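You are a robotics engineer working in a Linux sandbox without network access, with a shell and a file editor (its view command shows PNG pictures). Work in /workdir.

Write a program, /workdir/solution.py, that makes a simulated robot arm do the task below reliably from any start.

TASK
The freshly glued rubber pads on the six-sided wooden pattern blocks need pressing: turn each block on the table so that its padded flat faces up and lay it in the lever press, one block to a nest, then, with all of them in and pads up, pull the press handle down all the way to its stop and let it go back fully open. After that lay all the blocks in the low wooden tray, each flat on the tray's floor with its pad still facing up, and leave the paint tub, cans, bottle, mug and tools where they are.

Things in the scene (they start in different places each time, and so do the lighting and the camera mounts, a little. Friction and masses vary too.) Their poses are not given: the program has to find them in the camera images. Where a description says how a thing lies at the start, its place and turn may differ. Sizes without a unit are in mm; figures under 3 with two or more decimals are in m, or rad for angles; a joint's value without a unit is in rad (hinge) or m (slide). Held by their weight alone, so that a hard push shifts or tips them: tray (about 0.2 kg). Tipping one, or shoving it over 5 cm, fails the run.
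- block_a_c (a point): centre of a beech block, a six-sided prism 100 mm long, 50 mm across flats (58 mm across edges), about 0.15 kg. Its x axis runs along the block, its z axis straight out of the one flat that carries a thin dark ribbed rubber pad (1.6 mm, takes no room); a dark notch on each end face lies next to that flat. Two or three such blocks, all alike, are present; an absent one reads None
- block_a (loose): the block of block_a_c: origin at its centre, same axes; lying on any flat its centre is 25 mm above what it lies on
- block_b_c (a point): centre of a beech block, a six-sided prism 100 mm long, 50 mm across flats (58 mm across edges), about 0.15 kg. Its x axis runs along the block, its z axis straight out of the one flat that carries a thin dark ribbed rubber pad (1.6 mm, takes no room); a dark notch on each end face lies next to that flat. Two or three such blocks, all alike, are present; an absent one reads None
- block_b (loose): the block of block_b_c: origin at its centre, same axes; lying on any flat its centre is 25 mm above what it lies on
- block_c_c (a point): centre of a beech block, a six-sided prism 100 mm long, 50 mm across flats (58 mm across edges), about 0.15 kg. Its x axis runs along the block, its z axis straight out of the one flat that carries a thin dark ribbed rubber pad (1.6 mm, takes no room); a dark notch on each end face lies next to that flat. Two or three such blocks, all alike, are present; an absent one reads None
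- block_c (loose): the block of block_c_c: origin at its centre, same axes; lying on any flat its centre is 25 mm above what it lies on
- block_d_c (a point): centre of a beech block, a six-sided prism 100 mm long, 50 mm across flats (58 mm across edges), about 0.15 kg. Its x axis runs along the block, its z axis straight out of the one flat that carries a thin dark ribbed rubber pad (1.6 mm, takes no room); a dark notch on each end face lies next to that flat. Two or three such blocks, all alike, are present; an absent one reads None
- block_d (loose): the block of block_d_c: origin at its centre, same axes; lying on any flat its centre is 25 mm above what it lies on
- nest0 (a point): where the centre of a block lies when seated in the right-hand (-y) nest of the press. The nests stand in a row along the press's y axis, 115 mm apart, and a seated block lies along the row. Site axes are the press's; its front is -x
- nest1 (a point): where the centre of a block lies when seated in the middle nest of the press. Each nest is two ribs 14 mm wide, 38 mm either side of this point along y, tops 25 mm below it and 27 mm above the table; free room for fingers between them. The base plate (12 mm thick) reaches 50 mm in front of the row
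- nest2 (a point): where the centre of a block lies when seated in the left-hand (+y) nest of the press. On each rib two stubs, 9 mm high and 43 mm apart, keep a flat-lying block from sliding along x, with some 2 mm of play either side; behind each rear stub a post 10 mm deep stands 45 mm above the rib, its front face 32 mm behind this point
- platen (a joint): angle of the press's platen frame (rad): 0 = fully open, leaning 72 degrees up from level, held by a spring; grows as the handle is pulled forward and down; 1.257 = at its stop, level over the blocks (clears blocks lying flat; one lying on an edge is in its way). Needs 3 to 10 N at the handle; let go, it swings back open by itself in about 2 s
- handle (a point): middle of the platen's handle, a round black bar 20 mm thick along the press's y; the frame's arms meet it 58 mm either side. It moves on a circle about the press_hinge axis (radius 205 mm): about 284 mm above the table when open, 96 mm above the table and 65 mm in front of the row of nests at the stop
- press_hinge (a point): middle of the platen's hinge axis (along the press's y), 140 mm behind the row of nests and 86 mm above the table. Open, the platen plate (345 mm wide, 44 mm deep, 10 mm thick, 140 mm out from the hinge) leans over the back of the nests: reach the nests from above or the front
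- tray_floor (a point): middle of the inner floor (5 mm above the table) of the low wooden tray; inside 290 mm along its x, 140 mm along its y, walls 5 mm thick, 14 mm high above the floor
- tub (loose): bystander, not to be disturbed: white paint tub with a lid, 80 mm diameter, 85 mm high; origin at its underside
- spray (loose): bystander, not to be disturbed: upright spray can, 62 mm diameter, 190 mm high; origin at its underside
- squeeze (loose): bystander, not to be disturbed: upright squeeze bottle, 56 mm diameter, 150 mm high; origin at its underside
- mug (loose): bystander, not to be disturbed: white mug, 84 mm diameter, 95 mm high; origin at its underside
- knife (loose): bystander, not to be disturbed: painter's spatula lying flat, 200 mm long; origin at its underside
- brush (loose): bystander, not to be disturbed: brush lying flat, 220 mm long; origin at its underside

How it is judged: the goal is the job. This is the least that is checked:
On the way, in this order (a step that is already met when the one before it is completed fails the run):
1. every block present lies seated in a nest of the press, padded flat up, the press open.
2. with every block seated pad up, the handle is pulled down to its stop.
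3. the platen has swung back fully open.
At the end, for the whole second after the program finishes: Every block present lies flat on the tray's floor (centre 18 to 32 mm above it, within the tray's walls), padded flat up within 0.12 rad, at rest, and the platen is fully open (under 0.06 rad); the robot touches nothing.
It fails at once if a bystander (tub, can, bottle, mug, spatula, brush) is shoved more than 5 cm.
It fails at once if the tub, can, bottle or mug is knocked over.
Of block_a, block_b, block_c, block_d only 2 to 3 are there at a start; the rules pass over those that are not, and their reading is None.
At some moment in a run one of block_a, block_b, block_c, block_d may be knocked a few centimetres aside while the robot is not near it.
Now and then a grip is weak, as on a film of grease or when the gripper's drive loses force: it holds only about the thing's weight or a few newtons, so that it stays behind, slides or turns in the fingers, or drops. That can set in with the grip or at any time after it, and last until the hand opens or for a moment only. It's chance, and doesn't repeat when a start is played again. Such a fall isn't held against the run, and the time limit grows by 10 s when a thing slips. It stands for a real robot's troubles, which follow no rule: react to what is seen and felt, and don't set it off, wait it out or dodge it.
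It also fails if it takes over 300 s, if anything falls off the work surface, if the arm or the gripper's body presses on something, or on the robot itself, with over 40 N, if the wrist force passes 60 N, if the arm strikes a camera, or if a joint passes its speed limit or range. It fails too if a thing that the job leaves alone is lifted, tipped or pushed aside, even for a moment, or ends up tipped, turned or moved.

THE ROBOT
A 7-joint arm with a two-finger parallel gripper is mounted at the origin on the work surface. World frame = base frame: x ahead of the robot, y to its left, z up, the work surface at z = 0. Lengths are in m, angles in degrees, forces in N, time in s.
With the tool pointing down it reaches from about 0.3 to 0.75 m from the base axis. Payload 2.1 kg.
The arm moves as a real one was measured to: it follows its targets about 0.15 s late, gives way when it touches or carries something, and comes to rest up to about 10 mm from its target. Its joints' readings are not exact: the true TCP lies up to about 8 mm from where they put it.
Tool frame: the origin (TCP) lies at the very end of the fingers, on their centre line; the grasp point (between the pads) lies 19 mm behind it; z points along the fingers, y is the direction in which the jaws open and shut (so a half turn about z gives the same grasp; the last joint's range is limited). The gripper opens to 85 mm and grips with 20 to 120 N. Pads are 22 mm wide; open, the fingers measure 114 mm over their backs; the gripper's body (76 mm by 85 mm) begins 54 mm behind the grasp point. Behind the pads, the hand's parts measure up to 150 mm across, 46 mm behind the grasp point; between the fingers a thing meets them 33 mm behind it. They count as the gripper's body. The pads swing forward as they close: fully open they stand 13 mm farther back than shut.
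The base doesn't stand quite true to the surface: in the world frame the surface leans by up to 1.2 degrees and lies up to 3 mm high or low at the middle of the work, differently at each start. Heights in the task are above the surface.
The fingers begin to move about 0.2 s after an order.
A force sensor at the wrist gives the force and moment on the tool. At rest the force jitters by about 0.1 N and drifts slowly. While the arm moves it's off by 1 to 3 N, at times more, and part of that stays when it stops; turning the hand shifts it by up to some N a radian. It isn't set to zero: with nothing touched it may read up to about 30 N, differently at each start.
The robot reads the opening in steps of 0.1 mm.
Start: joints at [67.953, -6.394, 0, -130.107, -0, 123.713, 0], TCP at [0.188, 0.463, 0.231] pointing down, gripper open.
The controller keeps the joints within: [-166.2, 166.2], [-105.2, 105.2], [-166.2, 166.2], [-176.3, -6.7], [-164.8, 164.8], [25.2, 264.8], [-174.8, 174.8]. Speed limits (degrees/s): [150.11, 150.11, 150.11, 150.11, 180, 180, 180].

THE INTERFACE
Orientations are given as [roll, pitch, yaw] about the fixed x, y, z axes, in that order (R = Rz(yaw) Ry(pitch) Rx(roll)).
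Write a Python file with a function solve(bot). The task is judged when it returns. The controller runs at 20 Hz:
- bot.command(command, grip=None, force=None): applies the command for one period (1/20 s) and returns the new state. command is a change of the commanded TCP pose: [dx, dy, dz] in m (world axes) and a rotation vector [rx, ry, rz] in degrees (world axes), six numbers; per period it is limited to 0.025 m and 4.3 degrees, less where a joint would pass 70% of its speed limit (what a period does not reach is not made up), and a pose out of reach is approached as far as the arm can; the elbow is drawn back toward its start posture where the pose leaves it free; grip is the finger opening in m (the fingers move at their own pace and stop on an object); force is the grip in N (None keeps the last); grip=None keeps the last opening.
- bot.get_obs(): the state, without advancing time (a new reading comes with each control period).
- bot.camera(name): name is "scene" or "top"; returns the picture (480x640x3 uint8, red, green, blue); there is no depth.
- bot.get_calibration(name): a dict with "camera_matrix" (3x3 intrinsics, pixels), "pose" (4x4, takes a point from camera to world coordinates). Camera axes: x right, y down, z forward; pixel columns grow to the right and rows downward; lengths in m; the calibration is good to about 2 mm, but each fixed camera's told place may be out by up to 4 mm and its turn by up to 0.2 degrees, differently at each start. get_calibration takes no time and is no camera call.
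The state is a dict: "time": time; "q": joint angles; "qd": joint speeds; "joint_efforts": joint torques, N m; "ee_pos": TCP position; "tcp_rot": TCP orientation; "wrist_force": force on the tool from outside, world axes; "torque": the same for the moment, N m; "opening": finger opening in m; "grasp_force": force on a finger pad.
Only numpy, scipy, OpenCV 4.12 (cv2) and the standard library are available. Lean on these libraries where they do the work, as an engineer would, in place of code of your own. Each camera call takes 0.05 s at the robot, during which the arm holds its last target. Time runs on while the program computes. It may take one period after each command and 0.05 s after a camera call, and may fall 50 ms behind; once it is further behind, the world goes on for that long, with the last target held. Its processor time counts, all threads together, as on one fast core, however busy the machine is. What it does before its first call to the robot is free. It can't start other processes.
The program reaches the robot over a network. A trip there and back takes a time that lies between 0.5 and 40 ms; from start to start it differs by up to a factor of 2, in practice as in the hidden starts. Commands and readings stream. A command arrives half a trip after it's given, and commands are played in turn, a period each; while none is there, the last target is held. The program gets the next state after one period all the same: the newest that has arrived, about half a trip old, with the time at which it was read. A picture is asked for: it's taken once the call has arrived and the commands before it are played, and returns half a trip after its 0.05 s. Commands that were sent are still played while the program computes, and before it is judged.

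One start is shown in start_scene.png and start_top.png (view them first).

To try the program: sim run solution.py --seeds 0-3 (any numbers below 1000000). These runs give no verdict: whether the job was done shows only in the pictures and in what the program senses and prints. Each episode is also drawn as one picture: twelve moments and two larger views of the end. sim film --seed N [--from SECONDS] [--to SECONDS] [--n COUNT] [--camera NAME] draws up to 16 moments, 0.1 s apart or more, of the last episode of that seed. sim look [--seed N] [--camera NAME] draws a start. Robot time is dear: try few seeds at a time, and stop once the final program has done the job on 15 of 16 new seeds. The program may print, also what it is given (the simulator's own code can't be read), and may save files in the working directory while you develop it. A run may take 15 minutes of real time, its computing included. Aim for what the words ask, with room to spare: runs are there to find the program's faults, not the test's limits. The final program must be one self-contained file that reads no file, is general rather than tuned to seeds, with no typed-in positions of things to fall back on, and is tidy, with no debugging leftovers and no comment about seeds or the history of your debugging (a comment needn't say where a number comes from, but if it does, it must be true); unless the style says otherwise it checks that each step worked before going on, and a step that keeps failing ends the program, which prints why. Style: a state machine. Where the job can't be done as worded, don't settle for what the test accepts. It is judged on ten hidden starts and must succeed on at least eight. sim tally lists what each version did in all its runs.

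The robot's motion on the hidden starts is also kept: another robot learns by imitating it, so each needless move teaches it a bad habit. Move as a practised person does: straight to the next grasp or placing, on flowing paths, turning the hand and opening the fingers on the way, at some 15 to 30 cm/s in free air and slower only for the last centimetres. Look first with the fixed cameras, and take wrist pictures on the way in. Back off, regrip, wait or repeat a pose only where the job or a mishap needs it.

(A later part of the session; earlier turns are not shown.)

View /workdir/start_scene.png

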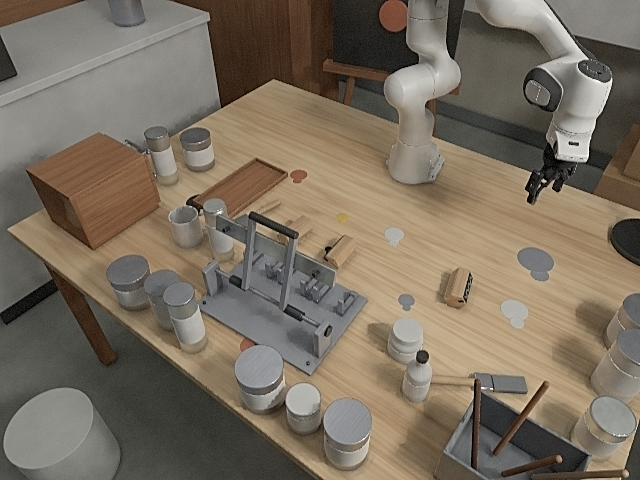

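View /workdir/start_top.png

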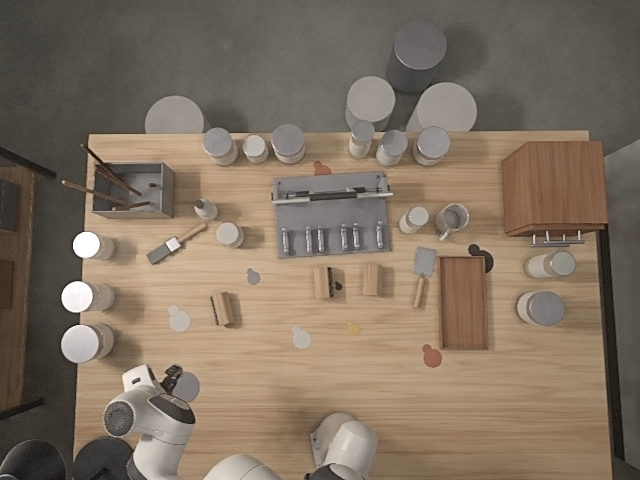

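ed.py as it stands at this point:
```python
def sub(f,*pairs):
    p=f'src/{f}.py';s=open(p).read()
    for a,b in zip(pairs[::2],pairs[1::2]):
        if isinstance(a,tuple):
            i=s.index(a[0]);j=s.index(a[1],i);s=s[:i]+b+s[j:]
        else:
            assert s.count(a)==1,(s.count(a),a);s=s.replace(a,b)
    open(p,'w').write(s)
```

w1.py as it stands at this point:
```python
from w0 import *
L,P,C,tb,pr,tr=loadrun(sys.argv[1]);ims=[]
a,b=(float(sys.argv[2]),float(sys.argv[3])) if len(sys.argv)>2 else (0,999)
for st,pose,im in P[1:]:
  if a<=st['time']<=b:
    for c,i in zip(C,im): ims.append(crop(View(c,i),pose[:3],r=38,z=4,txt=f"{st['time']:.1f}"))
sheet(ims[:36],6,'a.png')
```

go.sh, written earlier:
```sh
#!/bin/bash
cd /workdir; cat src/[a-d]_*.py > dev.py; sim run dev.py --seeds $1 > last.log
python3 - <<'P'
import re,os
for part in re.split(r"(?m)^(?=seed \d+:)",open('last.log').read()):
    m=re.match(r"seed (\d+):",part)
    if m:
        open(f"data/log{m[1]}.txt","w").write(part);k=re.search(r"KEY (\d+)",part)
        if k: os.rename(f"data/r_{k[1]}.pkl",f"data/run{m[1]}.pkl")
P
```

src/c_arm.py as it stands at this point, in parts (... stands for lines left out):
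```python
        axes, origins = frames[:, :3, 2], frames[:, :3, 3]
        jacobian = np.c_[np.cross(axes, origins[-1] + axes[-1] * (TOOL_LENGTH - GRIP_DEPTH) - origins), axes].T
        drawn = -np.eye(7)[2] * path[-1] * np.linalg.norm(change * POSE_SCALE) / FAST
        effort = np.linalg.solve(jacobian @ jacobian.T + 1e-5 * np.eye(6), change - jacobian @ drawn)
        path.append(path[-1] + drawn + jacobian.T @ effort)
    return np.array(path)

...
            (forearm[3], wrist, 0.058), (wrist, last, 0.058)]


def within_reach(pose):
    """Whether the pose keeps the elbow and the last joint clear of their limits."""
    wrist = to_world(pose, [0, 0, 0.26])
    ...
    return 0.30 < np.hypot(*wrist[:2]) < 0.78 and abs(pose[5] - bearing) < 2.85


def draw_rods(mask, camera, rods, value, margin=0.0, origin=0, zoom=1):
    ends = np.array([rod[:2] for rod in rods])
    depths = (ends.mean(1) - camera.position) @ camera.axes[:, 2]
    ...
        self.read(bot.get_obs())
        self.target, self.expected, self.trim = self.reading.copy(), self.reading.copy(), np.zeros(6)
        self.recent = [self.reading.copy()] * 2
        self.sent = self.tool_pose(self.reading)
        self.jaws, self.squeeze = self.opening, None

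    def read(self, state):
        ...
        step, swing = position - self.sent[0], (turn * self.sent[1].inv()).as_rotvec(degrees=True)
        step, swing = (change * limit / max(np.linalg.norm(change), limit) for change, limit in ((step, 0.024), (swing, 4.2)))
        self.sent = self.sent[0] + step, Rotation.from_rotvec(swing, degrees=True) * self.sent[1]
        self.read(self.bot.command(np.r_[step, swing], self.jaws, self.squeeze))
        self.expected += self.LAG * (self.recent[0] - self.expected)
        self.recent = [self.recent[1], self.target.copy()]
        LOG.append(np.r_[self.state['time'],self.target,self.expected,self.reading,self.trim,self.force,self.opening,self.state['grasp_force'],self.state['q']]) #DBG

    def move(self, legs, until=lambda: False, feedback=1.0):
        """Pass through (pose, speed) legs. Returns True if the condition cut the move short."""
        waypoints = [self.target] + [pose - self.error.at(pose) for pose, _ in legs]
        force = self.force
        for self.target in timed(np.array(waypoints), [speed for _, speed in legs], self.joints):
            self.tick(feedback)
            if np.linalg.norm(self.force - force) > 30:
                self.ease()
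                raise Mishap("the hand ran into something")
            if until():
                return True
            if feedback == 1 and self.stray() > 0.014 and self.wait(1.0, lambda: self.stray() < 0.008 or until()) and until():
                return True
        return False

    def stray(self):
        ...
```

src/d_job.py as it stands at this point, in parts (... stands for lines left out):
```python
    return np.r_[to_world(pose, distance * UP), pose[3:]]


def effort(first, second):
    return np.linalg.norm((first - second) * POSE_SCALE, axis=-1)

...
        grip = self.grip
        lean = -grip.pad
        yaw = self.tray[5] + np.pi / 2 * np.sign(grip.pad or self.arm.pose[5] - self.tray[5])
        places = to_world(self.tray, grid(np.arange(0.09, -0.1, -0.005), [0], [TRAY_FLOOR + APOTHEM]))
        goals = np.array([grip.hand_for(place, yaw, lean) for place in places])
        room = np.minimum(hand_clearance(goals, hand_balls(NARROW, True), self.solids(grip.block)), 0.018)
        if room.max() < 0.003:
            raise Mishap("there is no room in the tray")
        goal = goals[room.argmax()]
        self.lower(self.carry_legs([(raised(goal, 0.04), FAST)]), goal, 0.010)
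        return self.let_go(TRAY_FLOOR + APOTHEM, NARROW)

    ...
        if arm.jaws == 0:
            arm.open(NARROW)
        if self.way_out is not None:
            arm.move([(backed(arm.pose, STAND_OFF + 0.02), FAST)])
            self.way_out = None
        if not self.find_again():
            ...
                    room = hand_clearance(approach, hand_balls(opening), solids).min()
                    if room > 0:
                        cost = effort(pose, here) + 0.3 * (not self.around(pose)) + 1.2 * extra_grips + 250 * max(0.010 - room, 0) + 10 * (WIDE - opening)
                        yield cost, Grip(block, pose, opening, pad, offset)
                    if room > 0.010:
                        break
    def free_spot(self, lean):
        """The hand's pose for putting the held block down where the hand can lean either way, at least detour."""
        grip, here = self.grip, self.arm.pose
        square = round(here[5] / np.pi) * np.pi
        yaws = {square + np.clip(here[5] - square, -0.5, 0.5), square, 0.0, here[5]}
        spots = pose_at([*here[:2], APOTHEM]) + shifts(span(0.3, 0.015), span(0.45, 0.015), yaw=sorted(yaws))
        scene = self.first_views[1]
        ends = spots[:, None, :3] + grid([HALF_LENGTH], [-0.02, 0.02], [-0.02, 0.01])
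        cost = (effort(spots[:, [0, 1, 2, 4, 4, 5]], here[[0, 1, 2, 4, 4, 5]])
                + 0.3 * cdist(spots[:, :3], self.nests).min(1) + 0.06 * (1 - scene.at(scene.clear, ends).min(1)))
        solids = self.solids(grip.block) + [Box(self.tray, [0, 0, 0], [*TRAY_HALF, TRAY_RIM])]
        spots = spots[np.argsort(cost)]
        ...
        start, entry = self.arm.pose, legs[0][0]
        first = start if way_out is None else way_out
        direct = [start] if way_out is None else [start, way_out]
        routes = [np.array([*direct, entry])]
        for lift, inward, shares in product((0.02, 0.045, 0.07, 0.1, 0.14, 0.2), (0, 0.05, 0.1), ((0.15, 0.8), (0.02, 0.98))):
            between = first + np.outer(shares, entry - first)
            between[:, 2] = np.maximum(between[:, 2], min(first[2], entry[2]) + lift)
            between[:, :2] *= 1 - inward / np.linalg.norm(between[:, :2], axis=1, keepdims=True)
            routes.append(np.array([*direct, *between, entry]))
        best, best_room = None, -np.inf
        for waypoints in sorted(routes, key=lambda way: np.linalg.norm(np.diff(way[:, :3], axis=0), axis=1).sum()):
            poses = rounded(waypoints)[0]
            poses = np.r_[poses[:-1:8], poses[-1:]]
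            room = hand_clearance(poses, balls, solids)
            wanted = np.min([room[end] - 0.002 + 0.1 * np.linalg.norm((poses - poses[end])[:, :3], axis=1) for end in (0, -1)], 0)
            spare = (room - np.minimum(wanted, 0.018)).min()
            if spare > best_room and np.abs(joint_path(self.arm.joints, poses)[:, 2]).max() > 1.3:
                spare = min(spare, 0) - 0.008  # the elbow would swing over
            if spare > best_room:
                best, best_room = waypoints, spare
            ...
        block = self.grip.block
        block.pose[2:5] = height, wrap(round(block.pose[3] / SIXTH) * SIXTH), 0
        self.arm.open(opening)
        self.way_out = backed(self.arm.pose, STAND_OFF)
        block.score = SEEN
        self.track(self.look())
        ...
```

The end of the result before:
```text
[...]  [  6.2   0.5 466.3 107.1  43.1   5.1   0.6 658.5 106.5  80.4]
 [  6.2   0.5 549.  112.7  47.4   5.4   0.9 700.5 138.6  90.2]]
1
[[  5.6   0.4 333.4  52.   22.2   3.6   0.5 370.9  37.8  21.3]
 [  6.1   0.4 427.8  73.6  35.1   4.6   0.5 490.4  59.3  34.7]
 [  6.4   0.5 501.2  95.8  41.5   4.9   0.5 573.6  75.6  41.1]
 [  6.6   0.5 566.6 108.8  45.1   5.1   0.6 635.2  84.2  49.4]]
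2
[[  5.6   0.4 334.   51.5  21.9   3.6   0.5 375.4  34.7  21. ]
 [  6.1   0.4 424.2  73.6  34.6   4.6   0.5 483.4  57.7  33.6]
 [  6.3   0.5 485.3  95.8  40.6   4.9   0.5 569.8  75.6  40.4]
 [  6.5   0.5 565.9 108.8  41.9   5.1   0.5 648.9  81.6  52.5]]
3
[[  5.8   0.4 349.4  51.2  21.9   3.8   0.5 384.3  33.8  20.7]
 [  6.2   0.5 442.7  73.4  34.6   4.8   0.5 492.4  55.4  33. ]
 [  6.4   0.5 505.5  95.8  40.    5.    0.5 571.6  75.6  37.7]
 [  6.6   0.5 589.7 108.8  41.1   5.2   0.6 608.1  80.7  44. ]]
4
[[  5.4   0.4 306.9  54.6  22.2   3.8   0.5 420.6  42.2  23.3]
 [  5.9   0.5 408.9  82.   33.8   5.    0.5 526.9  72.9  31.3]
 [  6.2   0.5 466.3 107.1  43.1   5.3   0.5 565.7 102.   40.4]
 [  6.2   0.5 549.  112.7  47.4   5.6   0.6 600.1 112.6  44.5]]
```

```bash
cd /workdir; python3 - <<'E'
from ed import sub
sub('c_arm',("def within_reach","def draw_rods"),'''def inward_lean(pose):
    """The sine of the hand's lean toward the robot's base, which straightens the wrist toward a singularity."""
    return -axes_of(pose)[:2, 2] @ pose[:2] / np.linalg.norm(pose[:2])


def within_reach(pose):
    """Whether the pose keeps the elbow and the wrist clear of their limits."""
    wrist = to_world(pose, [0, 0, 0.26])
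    nearest = np.interp(inward_lean(pose), [0.25, 0.5], [0.28, 0.42])
    twist = abs(pose[5] - np.arctan2(wrist[1], wrist[0]))
    return nearest < np.hypot(*wrist[:2]) < 0.78 and twist < 2.6 - abs(pose[3])


def strains_joints(path):
    """Whether a joint path swings the elbow over, flips the wrist or nears a limit."""
    return (np.abs(path[:, 2:]) > np.maximum(np.radians([70, 170, 105, 203, 165]), np.abs(path[0, 2:]) + 0.03)).any()


''',
'''            if feedback == 1 and self.stray() > 0.014 and self.wait(1.0, lambda: self.stray() < 0.008 or until()) and until():
                return True
''','''            if feedback == 1 and self.stray() > 0.015 and not self.wait(1.0, lambda: self.stray() < 0.010):
                self.ease()
                raise Mishap("the arm does not follow its path")
''',
'''            if np.linalg.norm(self.force - force) > 30:
                self.ease()
                raise Mishap("the hand ran into something")
''','',"        force = self.force\n","",
'''        self.recent = [self.recent[1], self.target.copy()]
''','''        self.recent = [self.recent[1], self.target.copy()]
        if np.linalg.norm(self.force - self.free_force) > max(load + 0.5, 35):
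            raise Mishap("the hand ran into something")
''',
"        self.read(self.bot.command","        load = np.linalg.norm(self.force - self.free_force)\n        self.read(self.bot.command",
"        self.sent = self.tool_pose(self.reading)\n","        self.sent, self.free_force = self.tool_pose(self.reading), self.force\n",
"                self.ease()\n                raise Mishap(\"the arm","                raise Mishap(\"the arm",
"effort = np.linalg.solve","pull = np.linalg.solve","jacobian.T @ effort","jacobian.T @ pull")
sub('d_job','''def effort(''','''def withdrawn(pose, distance=STAND_OFF):
    """The hand drawn back, and righted on the way if it leans toward the robot's base."""
    return backed(pose, distance) * [1, 1, 1, 0.25 if inward_lean(pose) > 0.35 else 1, 1, 1]


def effort(''',
"self.way_out = backed(self.arm.pose, STAND_OFF)","self.way_out = withdrawn(self.arm.pose)",
"backed(arm.pose, STAND_OFF + 0.02)","withdrawn(arm.pose, STAND_OFF + 0.02)",
("        places = to_world(self.tray","        self.lower(self.carry_legs([(raised(goal, 0.04)"),'''        steps = np.r_[0.087, 0, -0.087, span(0.09, 0.01)]
        places = to_world(self.tray, grid(steps, [0], [TRAY_FLOOR + APOTHEM]))
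        goals = np.array([grip.hand_for(place, yaw, lean) for place in places])
        room = np.minimum(hand_clearance(goals, hand_balls(NARROW, True), self.solids(grip.block)), 0.004)
        if room.max() < 0:
            raise Mishap("there is no room in the tray")
        goal = goals[room.argmax()]
''',
"                        yield cost,","                        cost += 0.6 * max(abs(pose[5]) - np.pi / 2, 0)\n                        yield cost,",
("        square = round","        scene = self"),'''        spots = pose_at([*here[:2], APOTHEM]) + shifts(span(0.3, 0.015), span(0.45, 0.015))
        bearing = np.arctan2(spots[:, 1], spots[:, 0])
        spots[:, 5] = np.clip(here[5], bearing - 0.5, bearing + 0.5)
''',
"+ 0.3 * cdist(spots[:, :3], self.nests).min(1) +","+ 0.3 * cdist(spots[:, :3], self.nests).min(1) + 2 * np.maximum(np.hypot(*spots.T[:2]) - 0.63, 0)\n                +",
"        routes = [np.array([*direct, entry])]\n","        upright = (first + 0.7 * (entry - first)) * [1, 1, 1, 0, 1, 1]\n        routes = [np.array([*direct, entry]), np.array([*direct, raised(upright, 0.02), entry])]\n",
"np.abs(joint_path(self.arm.joints, poses)[:, 2]).max() > 1.3:\n                spare = min(spare, 0) - 0.008  # the elbow would swing over","strains_joints(joint_path(self.arm.joints, poses)):\n                spare = min(spare, 0) - 0.008",
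"            routes.append(np.array([*direct, *between, entry]))\n","            between[:, 3] *= 0.5\n            routes.append(np.array([*direct, *between, entry]))\n",
"room[end] - 0.002 + 0.1 *","room[end] - 0.004 + 0.1 *")
E
OMP_NUM_THREADS=1 python3 mock.py | cut -c1-3,28- | paste - -; grep -A12 take_handle data/mock3.txt | cut -c1-200
```

```bash
cd /workdir; ./go.sh 1; cat last.log | cut -c1-170; python3 w1.py 1
```

View /workdir/a.png

```text
 0  t=60 extra=0 cost=0.8 spare=0 hi=0.06 lost=0 q3=28 q4=-150 q5=61 q7=103 	 1  t=56 extra=0 cost=0.7 spare=0 hi=0.06 lost=0 q3=27 q4=-154 q5=89 q7=104 
 2  t=84 extra=0 cost=0.8 spare=0 hi=0.06 lost=0 q3=31 q4=-148 q5=73 q7=118 	 3  t=53 extra=0 cost=0.8 spare=1 hi=0.06 lost=0 q3=30 q4=-143 q5=55 q7=103 
 4  t=78 extra=1 cost=2.2 spare=0 hi=0.07 lost=0 q3=29 q4=-149 q5=58 q7=106 	 5  t=62 extra=0 cost=0.8 spare=0 hi=0.06 lost=0 q3=26 q4=-153 q5=67 q7=107 
 6  t=86 extra=0 cost=1.0 spare=0 hi=0.07 lost=0 q3=31 q4=-148 q5=51 q7=110 	 7  t=56 extra=0 cost=0.8 spare=0 hi=0.06 lost=0 q3=35 q4=-147 q5=52 q7=114 
 8  t=48 extra=0 cost=0.8 spare=1 hi=0.06 lost=0 q3=31 q4=-152 q5=83 q7=110 	 9  t=53 extra=0 cost=0.8 spare=1 hi=0.06 lost=0 q3=20 q4=-149 q5=59 q7=100 
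10  t=82 extra=0 cost=0.8 spare=0 hi=0.06 lost=0 q3=32 q4=-143 q5=65 q7=112 	11  t=58 extra=0 cost=0.7 spare=0 hi=0.06 lost=0 q3=29 q4=-146 q5=68 q7=111 
12  t=60 extra=0 cost=0.7 spare=1 hi=0.06 lost=0 q3=40 q4=-144 q5=73 q7=103 	13  t=53 extra=0 cost=0.8 spare=0 hi=0.06 lost=0 q3=27 q4=-150 q5=58 q7=108 
14  t=90 extra=0 cost=0.8 spare=0 hi=0.06 lost=0 q3=33 q4=-154 q5=84 q7=103 	15  t=85 extra=0 cost=0.8 spare=0 hi=0.06 lost=0 q3=32 q4=-158 q5=78 q7=111 
16  t=81 extra=0 cost=0.8 spare=0 hi=0.06 lost=0 q3=40 q4=-149 q5=84 q7=123 	17  t=86 extra=0 cost=0.9 spare=1 hi=0.07 lost=0 q3=30 q4=-148 q5=59 q7=105 
18  t=83 extra=0 cost=0.8 spare=0 hi=0.06 lost=0 q3=39 q4=-153 q5=116 q7=126 	19  t=48 extra=0 cost=0.8 spare=1 hi=0.06 lost=0 q3=27 q4=-142 q5=83 q7=106 
20  t=58 extra=0 cost=0.8 spare=0 hi=0.06 lost=0 q3=35 q4=-149 q5=68 q7=114 	21  t=61 extra=0 cost=0.8 spare=0 hi=0.06 lost=0 q3=31 q4=-153 q5=62 q7=119 
22  t=87 extra=0 cost=0.8 spare=1 hi=0.07 lost=0 q3=28 q4=-152 q5=93 q7=138 	23  t=49 extra=0 cost=0.8 spare=1 hi=0.06 lost=0 q3=30 q4=-151 q5=48 q7=102 
24  t=52 extra=0 cost=0.9 spare=0 hi=0.06 lost=0 q3=34 q4=-149 q5=58 q7=96 	25  t=62 extra=0 cost=0.9 spare=0 hi=0.06 lost=0 q3=36 q4=-150 q5=72 q7=125 
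26  t=58 extra=0 cost=0.9 spare=0 hi=0.06 lost=0 q3=26 q4=-153 q5=57 q7=102 	27  t=86 extra=0 cost=0.9 spare=0 hi=0.06 lost=0 q3=33 q4=-152 q5=72 q7=111 
28  t=55 extra=0 cost=0.8 spare=0 hi=0.06 lost=0 q3=35 q4=-150 q5=63 q7=113 	29  t=71 extra=0 cost=0.8 spare=0 hi=0.06 lost=0 q3=28 q4=-151 q5=59 q7=108 
30  t=85 extra=0 cost=0.9 spare=0 hi=0.11 lost=0 q3=36 q4=-148 q5=80 q7=104 	31  t=53 extra=0 cost=0.9 spare=0 hi=0.06 lost=0 q3=24 q4=-153 q5=52 q7=108 
32  t=59 extra=1 cost=2.0 spare=0 hi=0.06 lost=0 q3=28 q4=-147 q5=57 q7=112 	33  t=60 extra=0 cost=0.9 spare=0 hi=0.06 lost=0 q3=24 q4=-150 q5=56 q7=100 
34  t=71 extra=0 cost=0.8 spare=0 hi=0.06 lost=0 q3=26 q4=-148 q5=67 q7=107 	35  t=60 extra=1 cost=2.0 spare=1 hi=0.06 lost=0 q3=31 q4=-161 q5=77 q7=104 
36  t=60 extra=0 cost=0.8 spare=1 hi=0.06 lost=0 q3=28 q4=-154 q5=68 q7=105 	37  t=53 extra=0 cost=0.7 spare=1 hi=0.06 lost=0 q3=25 q4=-150 q5=66 q7=104 
38  t=65 extra=0 cost=0.8 spare=0 hi=0.06 lost=0 q3=34 q4=-152 q5=88 q7=107 	39  t=86 extra=0 cost=0.8 spare=0 hi=0.06 lost=0 q3=31 q4=-147 q5=49 q7=114 
40  t=62 extra=0 cost=0.8 spare=0 hi=0.06 lost=0 q3=32 q4=-158 q5=61 q7=123 	41  t=74 extra=0 cost=0.8 spare=0 hi=0.07 lost=0 q3=25 q4=-153 q5=79 q7=143 
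42  t=50 extra=0 cost=0.7 spare=1 hi=0.06 lost=0 q3=22 q4=-156 q5=91 q7=103 	43  t=50 extra=0 cost=0.8 spare=0 hi=0.06 lost=0 q3=48 q4=-141 q5=29 q7=106 
44  t=61 extra=0 cost=0.7 spare=0 hi=0.06 lost=0 q3=37 q4=-151 q5=55 q7=105 	45  t=72 extra=0 cost=0.8 spare=1 hi=0.06 lost=0 q3=27 q4=-152 q5=74 q7=103 
46  t=79 extra=0 cost=0.8 spare=0 hi=0.06 lost=0 q3=33 q4=-148 q5=63 q7=117 	47  t=60 extra=0 cost=0.8 spare=1 hi=0.06 lost=0 q3=30 q4=-151 q5=74 q7=106 
48  t=74 extra=0 cost=0.8 spare=1 hi=0.06 lost=0 q3=38 q4=-150 q5=78 q7=107 	49  t=60 extra=0 cost=0.8 spare=1 hi=0.06 lost=0 q3=32 q4=-154 q5=77 q7=104 
50  t=61 extra=0 cost=0.8 spare=1 hi=0.06 lost=0 q3=22 q4=-143 q5=64 q7=103 	51  t=81 extra=0 cost=0.8 spare=0 hi=0.06 lost=0 q3=39 q4=-153 q5=112 q7=117 
52  t=54 extra=0 cost=0.8 spare=0 hi=0.06 lost=0 q3=39 q4=-144 q5=38 q7=126 	53  t=85 extra=0 cost=0.8 spare=0 hi=0.06 lost=0 q3=28 q4=-150 q5=54 q7=136 
54  t=67 extra=0 cost=0.8 spare=0 hi=0.06 lost=0 q3=27 q4=-148 q5=50 q7=106 	55  t=84 extra=0 cost=0.8 spare=0 hi=0.06 lost=0 q3=25 q4=-154 q5=63 q7=104 
56  t=60 extra=0 cost=0.8 spare=1 hi=0.06 lost=0 q3=25 q4=-155 q5=99 q7=110 	57  t=73 extra=0 cost=0.7 spare=0 hi=0.06 lost=0 q3=46 q4=-152 q5=82 q7=109 
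58  t=53 extra=0 cost=0.8 spare=1 hi=0.06 lost=0 q3=31 q4=-143 q5=58 q7=113 	59  t=83 extra=0 cost=0.8 spare=0 hi=0.06 lost=0 q3=35 q4=-149 q5=71 q7=111 
60  t=48 extra=0 cost=0.8 spare=0 hi=0.06 lost=0 q3=29 q4=-146 q5=80 q7=115 	61  t=73 extra=0 cost=0.9 spare=0 hi=0.06 lost=0 q3=29 q4=-148 q5=73 q7=106 
62  t=82 extra=0 cost=0.8 spare=0 hi=0.06 lost=0 q3=41 q4=-159 q5=102 q7=112 	63  t=53 extra=0 cost=0.8 spare=0 hi=0.06 lost=0 q3=32 q4=-152 q5=42 q7=113 
64  t=61 extra=0 cost=0.8 spare=0 hi=0.06 lost=0 q3=26 q4=-154 q5=59 q7=98 	65  t=64 extra=0 cost=0.8 spare=1 hi=0.06 lost=0 q3=35 q4=-150 q5=62 q7=105 
66  t=72 extra=0 cost=0.7 spare=0 hi=0.06 lost=0 q3=34 q4=-151 q5=60 q7=118 	67  t=85 extra=0 cost=0.8 spare=0 hi=0.06 lost=0 q3=31 q4=-154 q5=90 q7=119 
68  t=62 extra=0 cost=0.8 spare=0 hi=0.06 lost=0 q3=38 q4=-153 q5=100 q7=122 	69  t=62 extra=0 cost=0.7 spare=1 hi=0.06 lost=0 q3=27 q4=-154 q5=51 q7=105 
70  t=92 extra=0 cost=0.8 spare=0 hi=0.06 lost=0 q3=41 q4=-158 q5=64 q7=121 	71  t=72 extra=0 cost=0.8 spare=0 hi=0.06 lost=0 q3=38 q4=-157 q5=91 q7=112 
72  t=85 extra=0 cost=0.8 spare=0 hi=0.07 lost=0 q3=38 q4=-155 q5=76 q7=124 	73  t=67 extra=0 cost=0.8 spare=1 hi=0.06 lost=0 q3=32 q4=-146 q5=57 q7=102 
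74  t=61 extra=0 cost=0.7 spare=0 hi=0.06 lost=0 q3=26 q4=-150 q5=67 q7=106 	75  t=53 extra=0 cost=0.8 spare=0 hi=0.06 lost=0 q3=28 q4=-143 q5=53 q7=107 
76  t=65 extra=0 cost=0.7 spare=0 hi=0.06 lost=0 q3=27 q4=-151 q5=101 q7=107 	77  t=47 extra=0 cost=0.9 spare=1 hi=0.06 lost=0 q3=25 q4=-151 q5=65 q7=95 
78  t=84 extra=0 cost=0.8 spare=1 hi=0.06 lost=0 q3=28 q4=-150 q5=61 q7=102 	79  t=85 extra=0 cost=0.7 spare=0 hi=0.06 lost=0 q3=33 q4=-152 q5=75 q7=113 
 25.15 take_handle q=[  -4.   24.   10. -140.   18.  196.   72.] trim=[-0. -0.  1. -0. -0.  0.]
    route [[0.603, 0.027, 0.052], [0.573, 0.025, 0.101], [0.525, 0.023, 0.301], [0.635, 0.028, 0.318], [0.688, 0.031, 0.323]] 0.0008
    handle 0.02 [-0.  -0.   0.5 -0.   0.   0. ]
 29.55 pull q=[  5.  21.  -3. -89.   1. 114.  89.] trim=[ 0. -0.  0. -0. -0. -0.]
 32.45 let_open q=[   3.   10.   -1. -142.    1.  165.   89.] trim=[ 0. -0. -0. -0. -0. -0.]
 34.55 choose q=[  3.  19.  -0. -92.   0. 116.  90.] trim=[-1. -0. -1.  4. -0. -0.]
    grip [0.603 0.027 0.042] [  0.   0. -87.] 0.08 pad 0 cost -0.29
 34.55 reach q=[  3.  19.  -0. -92.   0. 116.  90.] trim=[-1. -0. -1.  4. -0. -0.]
    route [[0.683, 0.03, 0.275], [0.679, 0.03, 0.335], [0.628, 0.028, 0.33], [0.555, 0.025, 0.202], [0.603, 0.027, 0.102]] 0.0006
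 37.25 pick q=[   3.   20.   -0. -117.    0.  139.   90.] trim=[-0. -0.  0.  0. -0. -0.]
    before close [-0.  -0.   0.8  0.   0.  -0. ]
    closed 0.057 0 [-0.  -0.   0.3  0.   0.  -0. ]
 39.20 stow q=[   3.   27.   -0. -117.    0.  145.   90.] trim=[ 0. -0.  0. -0. -0. -0.]
```

```text
seed 1: ran (74.93 s, 0.73 s of it while the program computed)
  peaks (forces smoothed over 0.04 s; joint_speed as a share of its limit): {'wrist_N': 18.27, 'joint_speed': 0.53}
  printed:
    KEY 912113
    [0.78, 0.72, 0.18, 0.1] press [0.573 0.058 0.    0.    0.    0.079] tray [ 0.487 -0.357  0.     0.     0.    -0.005]
       block [0.394 0.412 0.025] [-120.    0.    1.]
       block [0.384 0.252 0.025] [ 60.   0. -10.]
      0.20 choose q=[  68.   -6.   -0. -130.    0.  124.   -0.] trim=[0. 0. 0. 0. 0. 0.]
        grip [0.394 0.412 0.025] [-30.   0.   1.] 0.08 pad -90 cost 0.72
      0.20 reach q=[  68.   -6.   -0. -130.    0.  124.   -0.] trim=[0. 0. 0. 0. 0. 0.]
        route [[0.184, 0.464, 0.235], [0.394, 0.442, 0.077]] 0.0215
          learn [-0.12  0.99 -0.05] 0.7 was 0.0
          learn [-0.71 -0.05  0.71] -2.9 was 0.0
          follow 0 sight 24 0.78>0.75>0.75 d=[-0.9  0.6  0. ] k=0 press=[-151.6  367.    25. ]
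          follow 1 sight 28 0.72>0.72>0.72 d=[0.  0.  0.5] k=0 press=[-173.3  207.8   25. ]
      3.33 pick q=[ 62.  40.  -9. -88. -11. 102.  58.] trim=[ -3.   2.   0. -10.  11. -26.]
          learn [0. 0. 1.] -3.9 was -2.0
        before close [-2.3  3.  -1.9  0.2  0.4 -0.3]
        closed 0.049077 53.28060468658805 [-0.9  1.6  3.6  0.1 -0.1 -0.1]
      5.22 turn q=[ 61.  40.  -9. -95. -12. 110.  59.] trim=[  1.  -0.   2.  13. -22.   2.]
        route [[0.393, 0.413, 0.029], [0.393, 0.413, 0.045], [0.424, 0.381, 0.045]] 0.0155
        lowered True [ 0.4  3.2 -1.5 -0.3 -0.2  0. ] 0.049077
          learn [-0.19  0.98 -0.08] 4.8 was 0.7
          learn [-0.73 -0.08  0.68] -1.9 was -2.5
          follow 0 sight 12 0.48>0.76>0.76 d=[-1.5  1.6 -1.5] k=0 press=[-124.7  340.6   25. ]
          follow 1 unseen 4.7
      8.07 choose q=[  14.   26.   22. -127.   49.  154.  -24.] trim=[ 1.  8.  2. 31.  6.  5.]
        grip [0.422 0.388 0.025] [-30.   0.  12.] 0.08 pad -30 cost 0.24
      8.07 pick q=[  14.   26.   22. -127.   49.  154.  -24.] trim=[ 1.  8.  2. 31.  6.  5.]
          learn [0. 0. 1.] -4.1 was -3.8
        before close [ 0.5 -0.2 -1.7 -0.   0.  -0.1]
        closed 0.049077 53.42208185233176 [ 3.4  0.1  1.5 -0.3 -0.2 -0.1]
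     11.07 seat q=[  61.   38.  -11. -101.  -18.  117.   50.] trim=[  4.  -2.   2. -35. -14.  -4.]
        route [[0.425, 0.388, 0.027], [0.425, 0.388, 0.062], [0.406, 0.325, 0.107], [0.485, 0.197, 0.107], [0.558, 0.173, 0.092]] 0.004
        held 0.49 along 8.7 across -6.8 yaw -0.6 [0.49 0.2  0.18 0.18 0.18 0.1 ]
          learn [1.   0.08 0.  ] -7.4 was -0.6
        lowered True [ 2.4 -1.6 -0.4  0.1 -0.1 -0.3] 0.049077
          learn [-0.34  0.93 -0.16] 0.2 was 5.3
          learn [-0.73 -0.16  0.66] -2.0 was 2.7
          follow 0 sight 13 0.48>0.66>0.66 d=[ 1.9  0.  -0.5] k=0 press=[  4.1 113.1  52. ]
          follow 1 sight 16 0.72>0.69>0.69 d=[-4.9 -3.4  0.1] k=0 press=[-178.4  204.8   25. ]
     15.88 choose q=[  41.   25.  -21. -139.    5.  190.  106.] trim=[ 9.  3.  1. 31. 15. -5.]
        grip [0.379 0.249 0.025] [ 30.   0. -10.] 0.08 pad 30 cost 0.67
     15.88 reach q=[  41.   25.  -21. -139.    5.  190.  106.] trim=[ 9.  3.  1. 31. 15. -5.]
        route [[0.569, 0.176, 0.05], [0.537, 0.178, 0.105], [0.374, 0.219, 0.077]] 0.0024
          learn [-0.31  0.94 -0.12] 4.3 was 3.0
          learn [-0.67 -0.12  0.73] -1.1 was -2.2
          follow 0 sight 24 0.66>0.80>0.80 d=[-1.5  0.   0. ] k=0 press=[  2.6 113.2  52. ]
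          follow 1 sight 17 0.69>0.69>0.69 d=[ 0.   0.  -1.5] k=0 press=[-178.4  204.8   25. ]
     19.58 pick q=[  25.   -2.   -1. -155.   71.  154.  -30.] trim=[-3.  2.  7. 32.  1.  4.]
          learn [0. 0. 1.] -2.6 was -6.4
        before close [ 1.6  0.6 -3.   0.1  0.  -0.1]
        closed 0.049077 53.1568156555295 [ 7.1  4.   0.5  0.1 -0.9 -0.2]
     21.83 seat q=[  27.   12.    3. -147.   88.  158.  -44.] trim=[  4.   1.  -4. -12. -17.  -1.]
        route [[0.386, 0.253, 0.026], [0.386, 0.253, 0.061], [0.39, 0.249, 0.131], [0.564, 0.062, 0.131], [0.568, 0.058, 0.091]] 0.0014
        held 0.49 along -3.8 across 8.0 yaw 2.3 [0.49 0.12 0.26 0.26 0.26 0.25]
          learn [-1.   -0.08  0.  ] 10.7 was 2.7
        lowered True [ 2.   0.5  1.6 -0.3 -0.1  0. ] 0.049077
          follow 0 sight 20 0.80>0.78>0.78 d=[ 0.   0.  -0.8] k=0 press=[  2.6 113.2  52. ]
          follow 1 sight 8 0.48>0.46>0.46 d=[ 3.4  1.5 -1.4] k=0 press=[ 5.5  1.6 52. ]
     27.34 choose q=[   9.   22.   -3. -142.   -1.  193.  -87.] trim=[ 10.   1.   2. -30.   8.   4.]
        grip [0.578 0.06  0.052] [-30.   0.  93.] 0.08 pad 30 cost 0.04
     27.34 pick q=[   9.   22.   -3. -142.   -1.  193.  -87.] trim=[ 10.   1.   2. -30.   8.   4.]
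        before close [-0.1 -0.   3.2 -0.2  0.1  0.1]
        closed 0.049210000000000004 51.049421690404415 [-2.  -0.5  0.   0.1  0.1  0.1]
     28.86 seat q=[  11.   22.   -4. -142.    1.  193.  -87.] trim=[ 0. -1. -1.  3.  9.  0.]
        route [[0.576, 0.06, 0.052], [0.576, 0.06, 0.068], [0.568, 0.058, 0.09]] 0.004
        held 0.57 along 5.9 across 6.9 yaw -3.8 [0.18 0.57 0.24 0.24 0.24 0.24]
    30.0 s, seat: the block in the hand is not seen pad up
     29.96 recover q=[   9.   15.   -3. -144.    1.  188.  -89.] trim=[-5. -1.  6.  7.  5. 13.]
     29.96 turn q=[   9.   15.   -3. -144.    1.  188.  -89.] trim=[-5. -1.  6.  7.  5. 13.]
        route [[0.567, 0.057, 0.089], [0.567, 0.057, 0.124], [0.497, 0.068, 0.112], [0.411, 0.137, 0.061], [0.432, 0.177, 0.041]] 0.0019
        lowered True [ 3.3 -2.3 -0.7 -0.6  0.  -0.3] 0.049210000000000004
          learn [-0.32  0.94 -0.14] 2.7 was 3.0
          learn [-0.7  -0.14  0.7 ] -2.3 was 1.9
          follow 0 sight 24 0.78>0.78>0.78 d=[0.  0.  0.5] k=0 press=[  2.6 113.2  52. ]
          follow 1 sight 11 0.48>0.70>0.70 d=[ 1.9  2.5 -0.5] k=0 press=[-126.3  129.    25. ]
     33.51 choose q=[  32.   15.   -4. -143.  -70.  152.   42.] trim=[  4.   1.   1. -12.  -4.   5.]
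        grip [0.437 0.177 0.025] [-30.   0.  50.] 0.08 pad 30 cost 0.01
     33.51 pick q=[  32.   15.   -4. -143.  -70.  152.   42.] trim=[  4.   1.   1. -12.  -4.   5.]
          learn [0. 0. 1.] -2.9 was -6.5
        before close [-5.2 -3.8 -3.1  0.1  0.9 -0.1]
        closed 0.049077 54.82271460816264 [-1.  -5.5  0.7 -0.3  0.2 -0.1]
     35.31 seat q=[  34.   14.   -6. -144.  -69.  152.   41.] trim=[ -0.   1.  -1.   1. -12.   3.]
        route [[0.436, 0.172, 0.026], [0.436, 0.172, 0.061], [0.439, 0.169, 0.131], [0.565, 0.06, 0.131], [0.568, 0.058, 0.091]] 0.0023
        held 0.57 along 1.3 across 12.6 yaw -3.8 [0.03 0.57 0.12 0.12 0.12 0.12]
    38.8 s, seat: the block in the hand is not seen pad up
     38.76 recover q=[   8.   15.   -1. -144.    4.  188.  -91.] trim=[  4.  -0.   6. -29.   2.   9.]
     38.76 turn q=[   8.   15.   -1. -144.    4.  188.  -91.] trim=[  4.  -0.   6. -29.   2.   9.]
        route [[0.569, 0.058, 0.091], [0.569, 0.058, 0.126], [0.5, 0.069, 0.113], [0.414, 0.139, 0.062], [0.434, 0.178, 0.042]] 0.0031
        lowered True [ 3.4 -1.6  0.1 -0.3  0.1 -0.2] 0.049077
          learn [-0.31  0.94 -0.14] 2.6 was 2.8
          learn [-0.7  -0.14  0.7 ] -1.6 was -0.4
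          follow 0 sight 24 0.78>0.79>0.79 d=[0. 0. 0.] k=0 press=[  2.6 113.2  52. ]
          follow 1 sight 11 0.48>0.71>0.71 d=[0.9 3.1 0.8] k=0 press=[-124.5  131.4   25. ]
     42.27 choose q=[  34.   14.   -6. -143.  -69.  152.   41.] trim=[  5.   0.   2. -18.  -4.   1.]
        grip [0.439 0.18  0.025] [-30.   0.  52.] 0.08 pad 30 cost 0.01
     42.27 pick q=[  34.   14.   -6. -143.  -69.  152.   41.] trim=[  5.   0.   2. -18.  -4.   1.]
          learn [0. 0. 1.] -2.7 was -4.2
        before close [-3.9 -2.6 -2.9  0.2  0.6 -0.2]
        closed 0.048944 54.33550315909088 [ 0.1 -3.9  2.  -0.  -0.1 -0.2]
     43.97 seat q=[  35.   14.   -8. -144.  -69.  153.   40.] trim=[-2.  1. -1. 10. -8.  8.]
        route [[0.439, 0.176, 0.027], [0.439, 0.176, 0.062], [0.441, 0.173, 0.132], [0.564, 0.06, 0.132], [0.567, 0.058, 0.092]] 0.0023
        held 0.57 along 0.0 across 12.5 yaw -4.0 [0.06 0.57 0.15 0.15 0.15 0.15]
    47.4 s, seat: the block in the hand is not seen pad up
     47.42 recover q=[   8.   15.   -1. -144.    4.  188.  -92.] trim=[  4.  -0.   6. -29.   2.   9.]
     47.42 turn q=[   8.   15.   -1. -144.    4.  188.  -92.] trim=[  4.  -0.   6. -29.   2.   9.]
        route [[0.569, 0.058, 0.092], [0.569, 0.058, 0.127], [0.499, 0.069, 0.115], [0.413, 0.139, 0.063], [0.433, 0.179, 0.043]] 0.003
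        lowered True [ 3.5 -1.5  0.2 -0.4 -0.  -0.2] 0.048944
          learn [-0.31  0.94 -0.14] 2.5 was 2.7
          learn [-0.7  -0.14  0.7 ] -1.9 was -0.7
          follow 0 sight 24 0.79>0.79>0.79 d=[0.9 0.  0.8] k=0 press=[  3.5 113.1  52. ]
          follow 1 sight 13 0.48>0.70>0.70 d=[-2.5 -1.5 -0.9] k=0 press=[-128.8  127.2   25. ]
     50.97 choose q=[  34.   14.   -6. -143.  -69.  152.   42.] trim=[  5.   0.   1. -16.  -2.   2.]
        grip [0.435 0.175 0.025] [-30.   0.  50.] 0.08 pad 30 cost 0.01
     50.97 pick q=[  34.   14.   -6. -143.  -69.  152.   42.] trim=[  5.   0.   1. -16.  -2.   2.]
          learn [0. 0. 1.] -2.9 was -3.7
        before close [-3.5 -3.3 -2.4 -0.   0.6 -0.1]
        closed 0.049077 55.69406758993864 [-0.1 -5.4  1.5 -0.4  0.1 -0.3]
     52.67 seat q=[  35.   14.   -7. -144.  -69.  152.   42.] trim=[-2.  1.  1.  5. -9.  3.]
        route [[0.435, 0.17, 0.027], [0.435, 0.17, 0.062], [0.437, 0.167, 0.132], [0.565, 0.06, 0.132], [0.567, 0.058, 0.092]] 0.0022
        held 0.60 along 4.8 across 12.7 yaw 0.9 [0.07 0.6  0.14 0.14 0.14 0.14]
    56.1 s, seat: the block in the hand is not seen pad up
     56.12 recover q=[   8.   14.   -1. -145.    4.  188.  -91.] trim=[ 2.  0. -6. -8.  5. 13.]
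     56.12 turn q=[   8.   14.   -1. -145.    4.  188.  -91.] trim=[ 2.  0. -6. -8.  5. 13.]
        route [[0.569, 0.057, 0.098], [0.569, 0.057, 0.133], [0.549, 0.075, 0.119], [0.46, 0.153, 0.113], [0.433, 0.178, 0.043]] 0.0005
        lowered True [ 1.4  0.1  1.7 -0.1 -0.  -0.2] 0.049077
          learn [-0.31  0.94 -0.13] 2.8 was 2.7
          learn [-0.7  -0.13  0.7 ] -1.6 was -1.0
          follow 0 sight 24 0.79>0.80>0.80 d=[0. 0. 0.] k=0 press=[  3.5 113.1  52. ]
          follow 1 sight 13 0.48>0.56>0.56 d=[-3.1  1.5  0.9] k=0 press=[-130.9  130.9   25. ]
     59.67 choose q=[  35.   14.   -7. -144.  -68.  152.   41.] trim=[  6.  -1.   2. -25.  -1.  -2.]
        grip [0.432 0.179 0.025] [-30.   0.  52.] 0.08 pad 30 cost 0.01
     59.67 pick q=[  35.   14.   -7. -144.  -68.  152.   41.] trim=[  6.  -1.   2. -25.  -1.  -2.]
          learn [0. 0. 1.] -2.7 was -3.5
        before close [-1.9 -4.2 -1.9 -0.7  0.6  0.2]
        closed 0.049077 56.30882150027901 [ 1.8 -5.7  1.2 -0.8 -0.1 -0.1]
     61.38 seat q=[  36.   14.   -8. -144.  -71.  153.   42.] trim=[ -0.   1.   1.   6. -13.   5.]
        route [[0.434, 0.173, 0.026], [0.434, 0.173, 0.061], [0.437, 0.171, 0.131], [0.565, 0.06, 0.131], [0.567, 0.058, 0.091]] 0.0018
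        held 0.57 along 10.2 across 11.3 yaw 4.5 [0.07 0.57 0.11 0.11 0.11 0.11]
    64.8 s, seat: the block in the hand is not seen pad up
     64.83 recover q=[   8.   14.   -1. -144.    4.  188.  -92.] trim=[ 2. -2. -6. -8.  6. 12.]
     64.83 turn q=[   8.   14.   -1. -144.    4.  188.  -92.] trim=[ 2. -2. -6. -8.  6. 12.]
        route [[0.57, 0.058, 0.097], [0.57, 0.058, 0.132], [0.5, 0.069, 0.118], [0.414, 0.138, 0.062], [0.434, 0.178, 0.042]] 0.004
        lowered True [ 3.  -2.5  0.5 -0.3  0.1 -0.2] 0.049077
          follow 0 sight 24 0.80>0.79>0.79 d=[ 0.  -0.6  0.5] k=0 press=[  3.5 112.5  52. ]
          follow 1 sight 13 0.48>0.56>0.56 d=[-0.1  4.9  1.5] k=0 press=[-125.6  132.    25. ]
     68.53 choose q=[  32.   14.   -5. -143.  -70.  152.   42.] trim=[  5.   1.   1. -17.  -6.   1.]
        grip [0.438 0.18  0.025] [-30.   0.  52.] 0.08 pad 30 cost 0.01
     68.53 pick q=[  32.   14.   -5. -143.  -70.  152.   42.] trim=[  5.   1.   1. -17.  -6.   1.]
          learn [0. 0. 1.] -3.1 was -3.3
        before close [-3.9 -1.8 -2.3  0.4  0.2 -0.3]
        closed 0.048944 55.55643517524004 [ 0.3 -2.4  3.6 -0.  -0.4 -0.2]
     70.17 seat q=[  34.   14.   -6. -144.  -70.  153.   41.] trim=[-3.  2. -1. 12. -5. 13.]
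        route [[0.438, 0.178, 0.029], [0.438, 0.178, 0.064], [0.44, 0.175, 0.134], [0.563, 0.06, 0.134], [0.566, 0.058, 0.094]] 0.002
        held 0.54 along 8.8 across 13.5 yaw 3.7 [-0.04  0.54  0.    0.    0.    0.  ]
    73.6 s, seat: the block in the hand is not seen pad up
    Stopped: seat keeps failing: the block in the hand is not seen pad up
seed 1 drawn, picture: /workdir/pics/film_86_1.png
1 run
```

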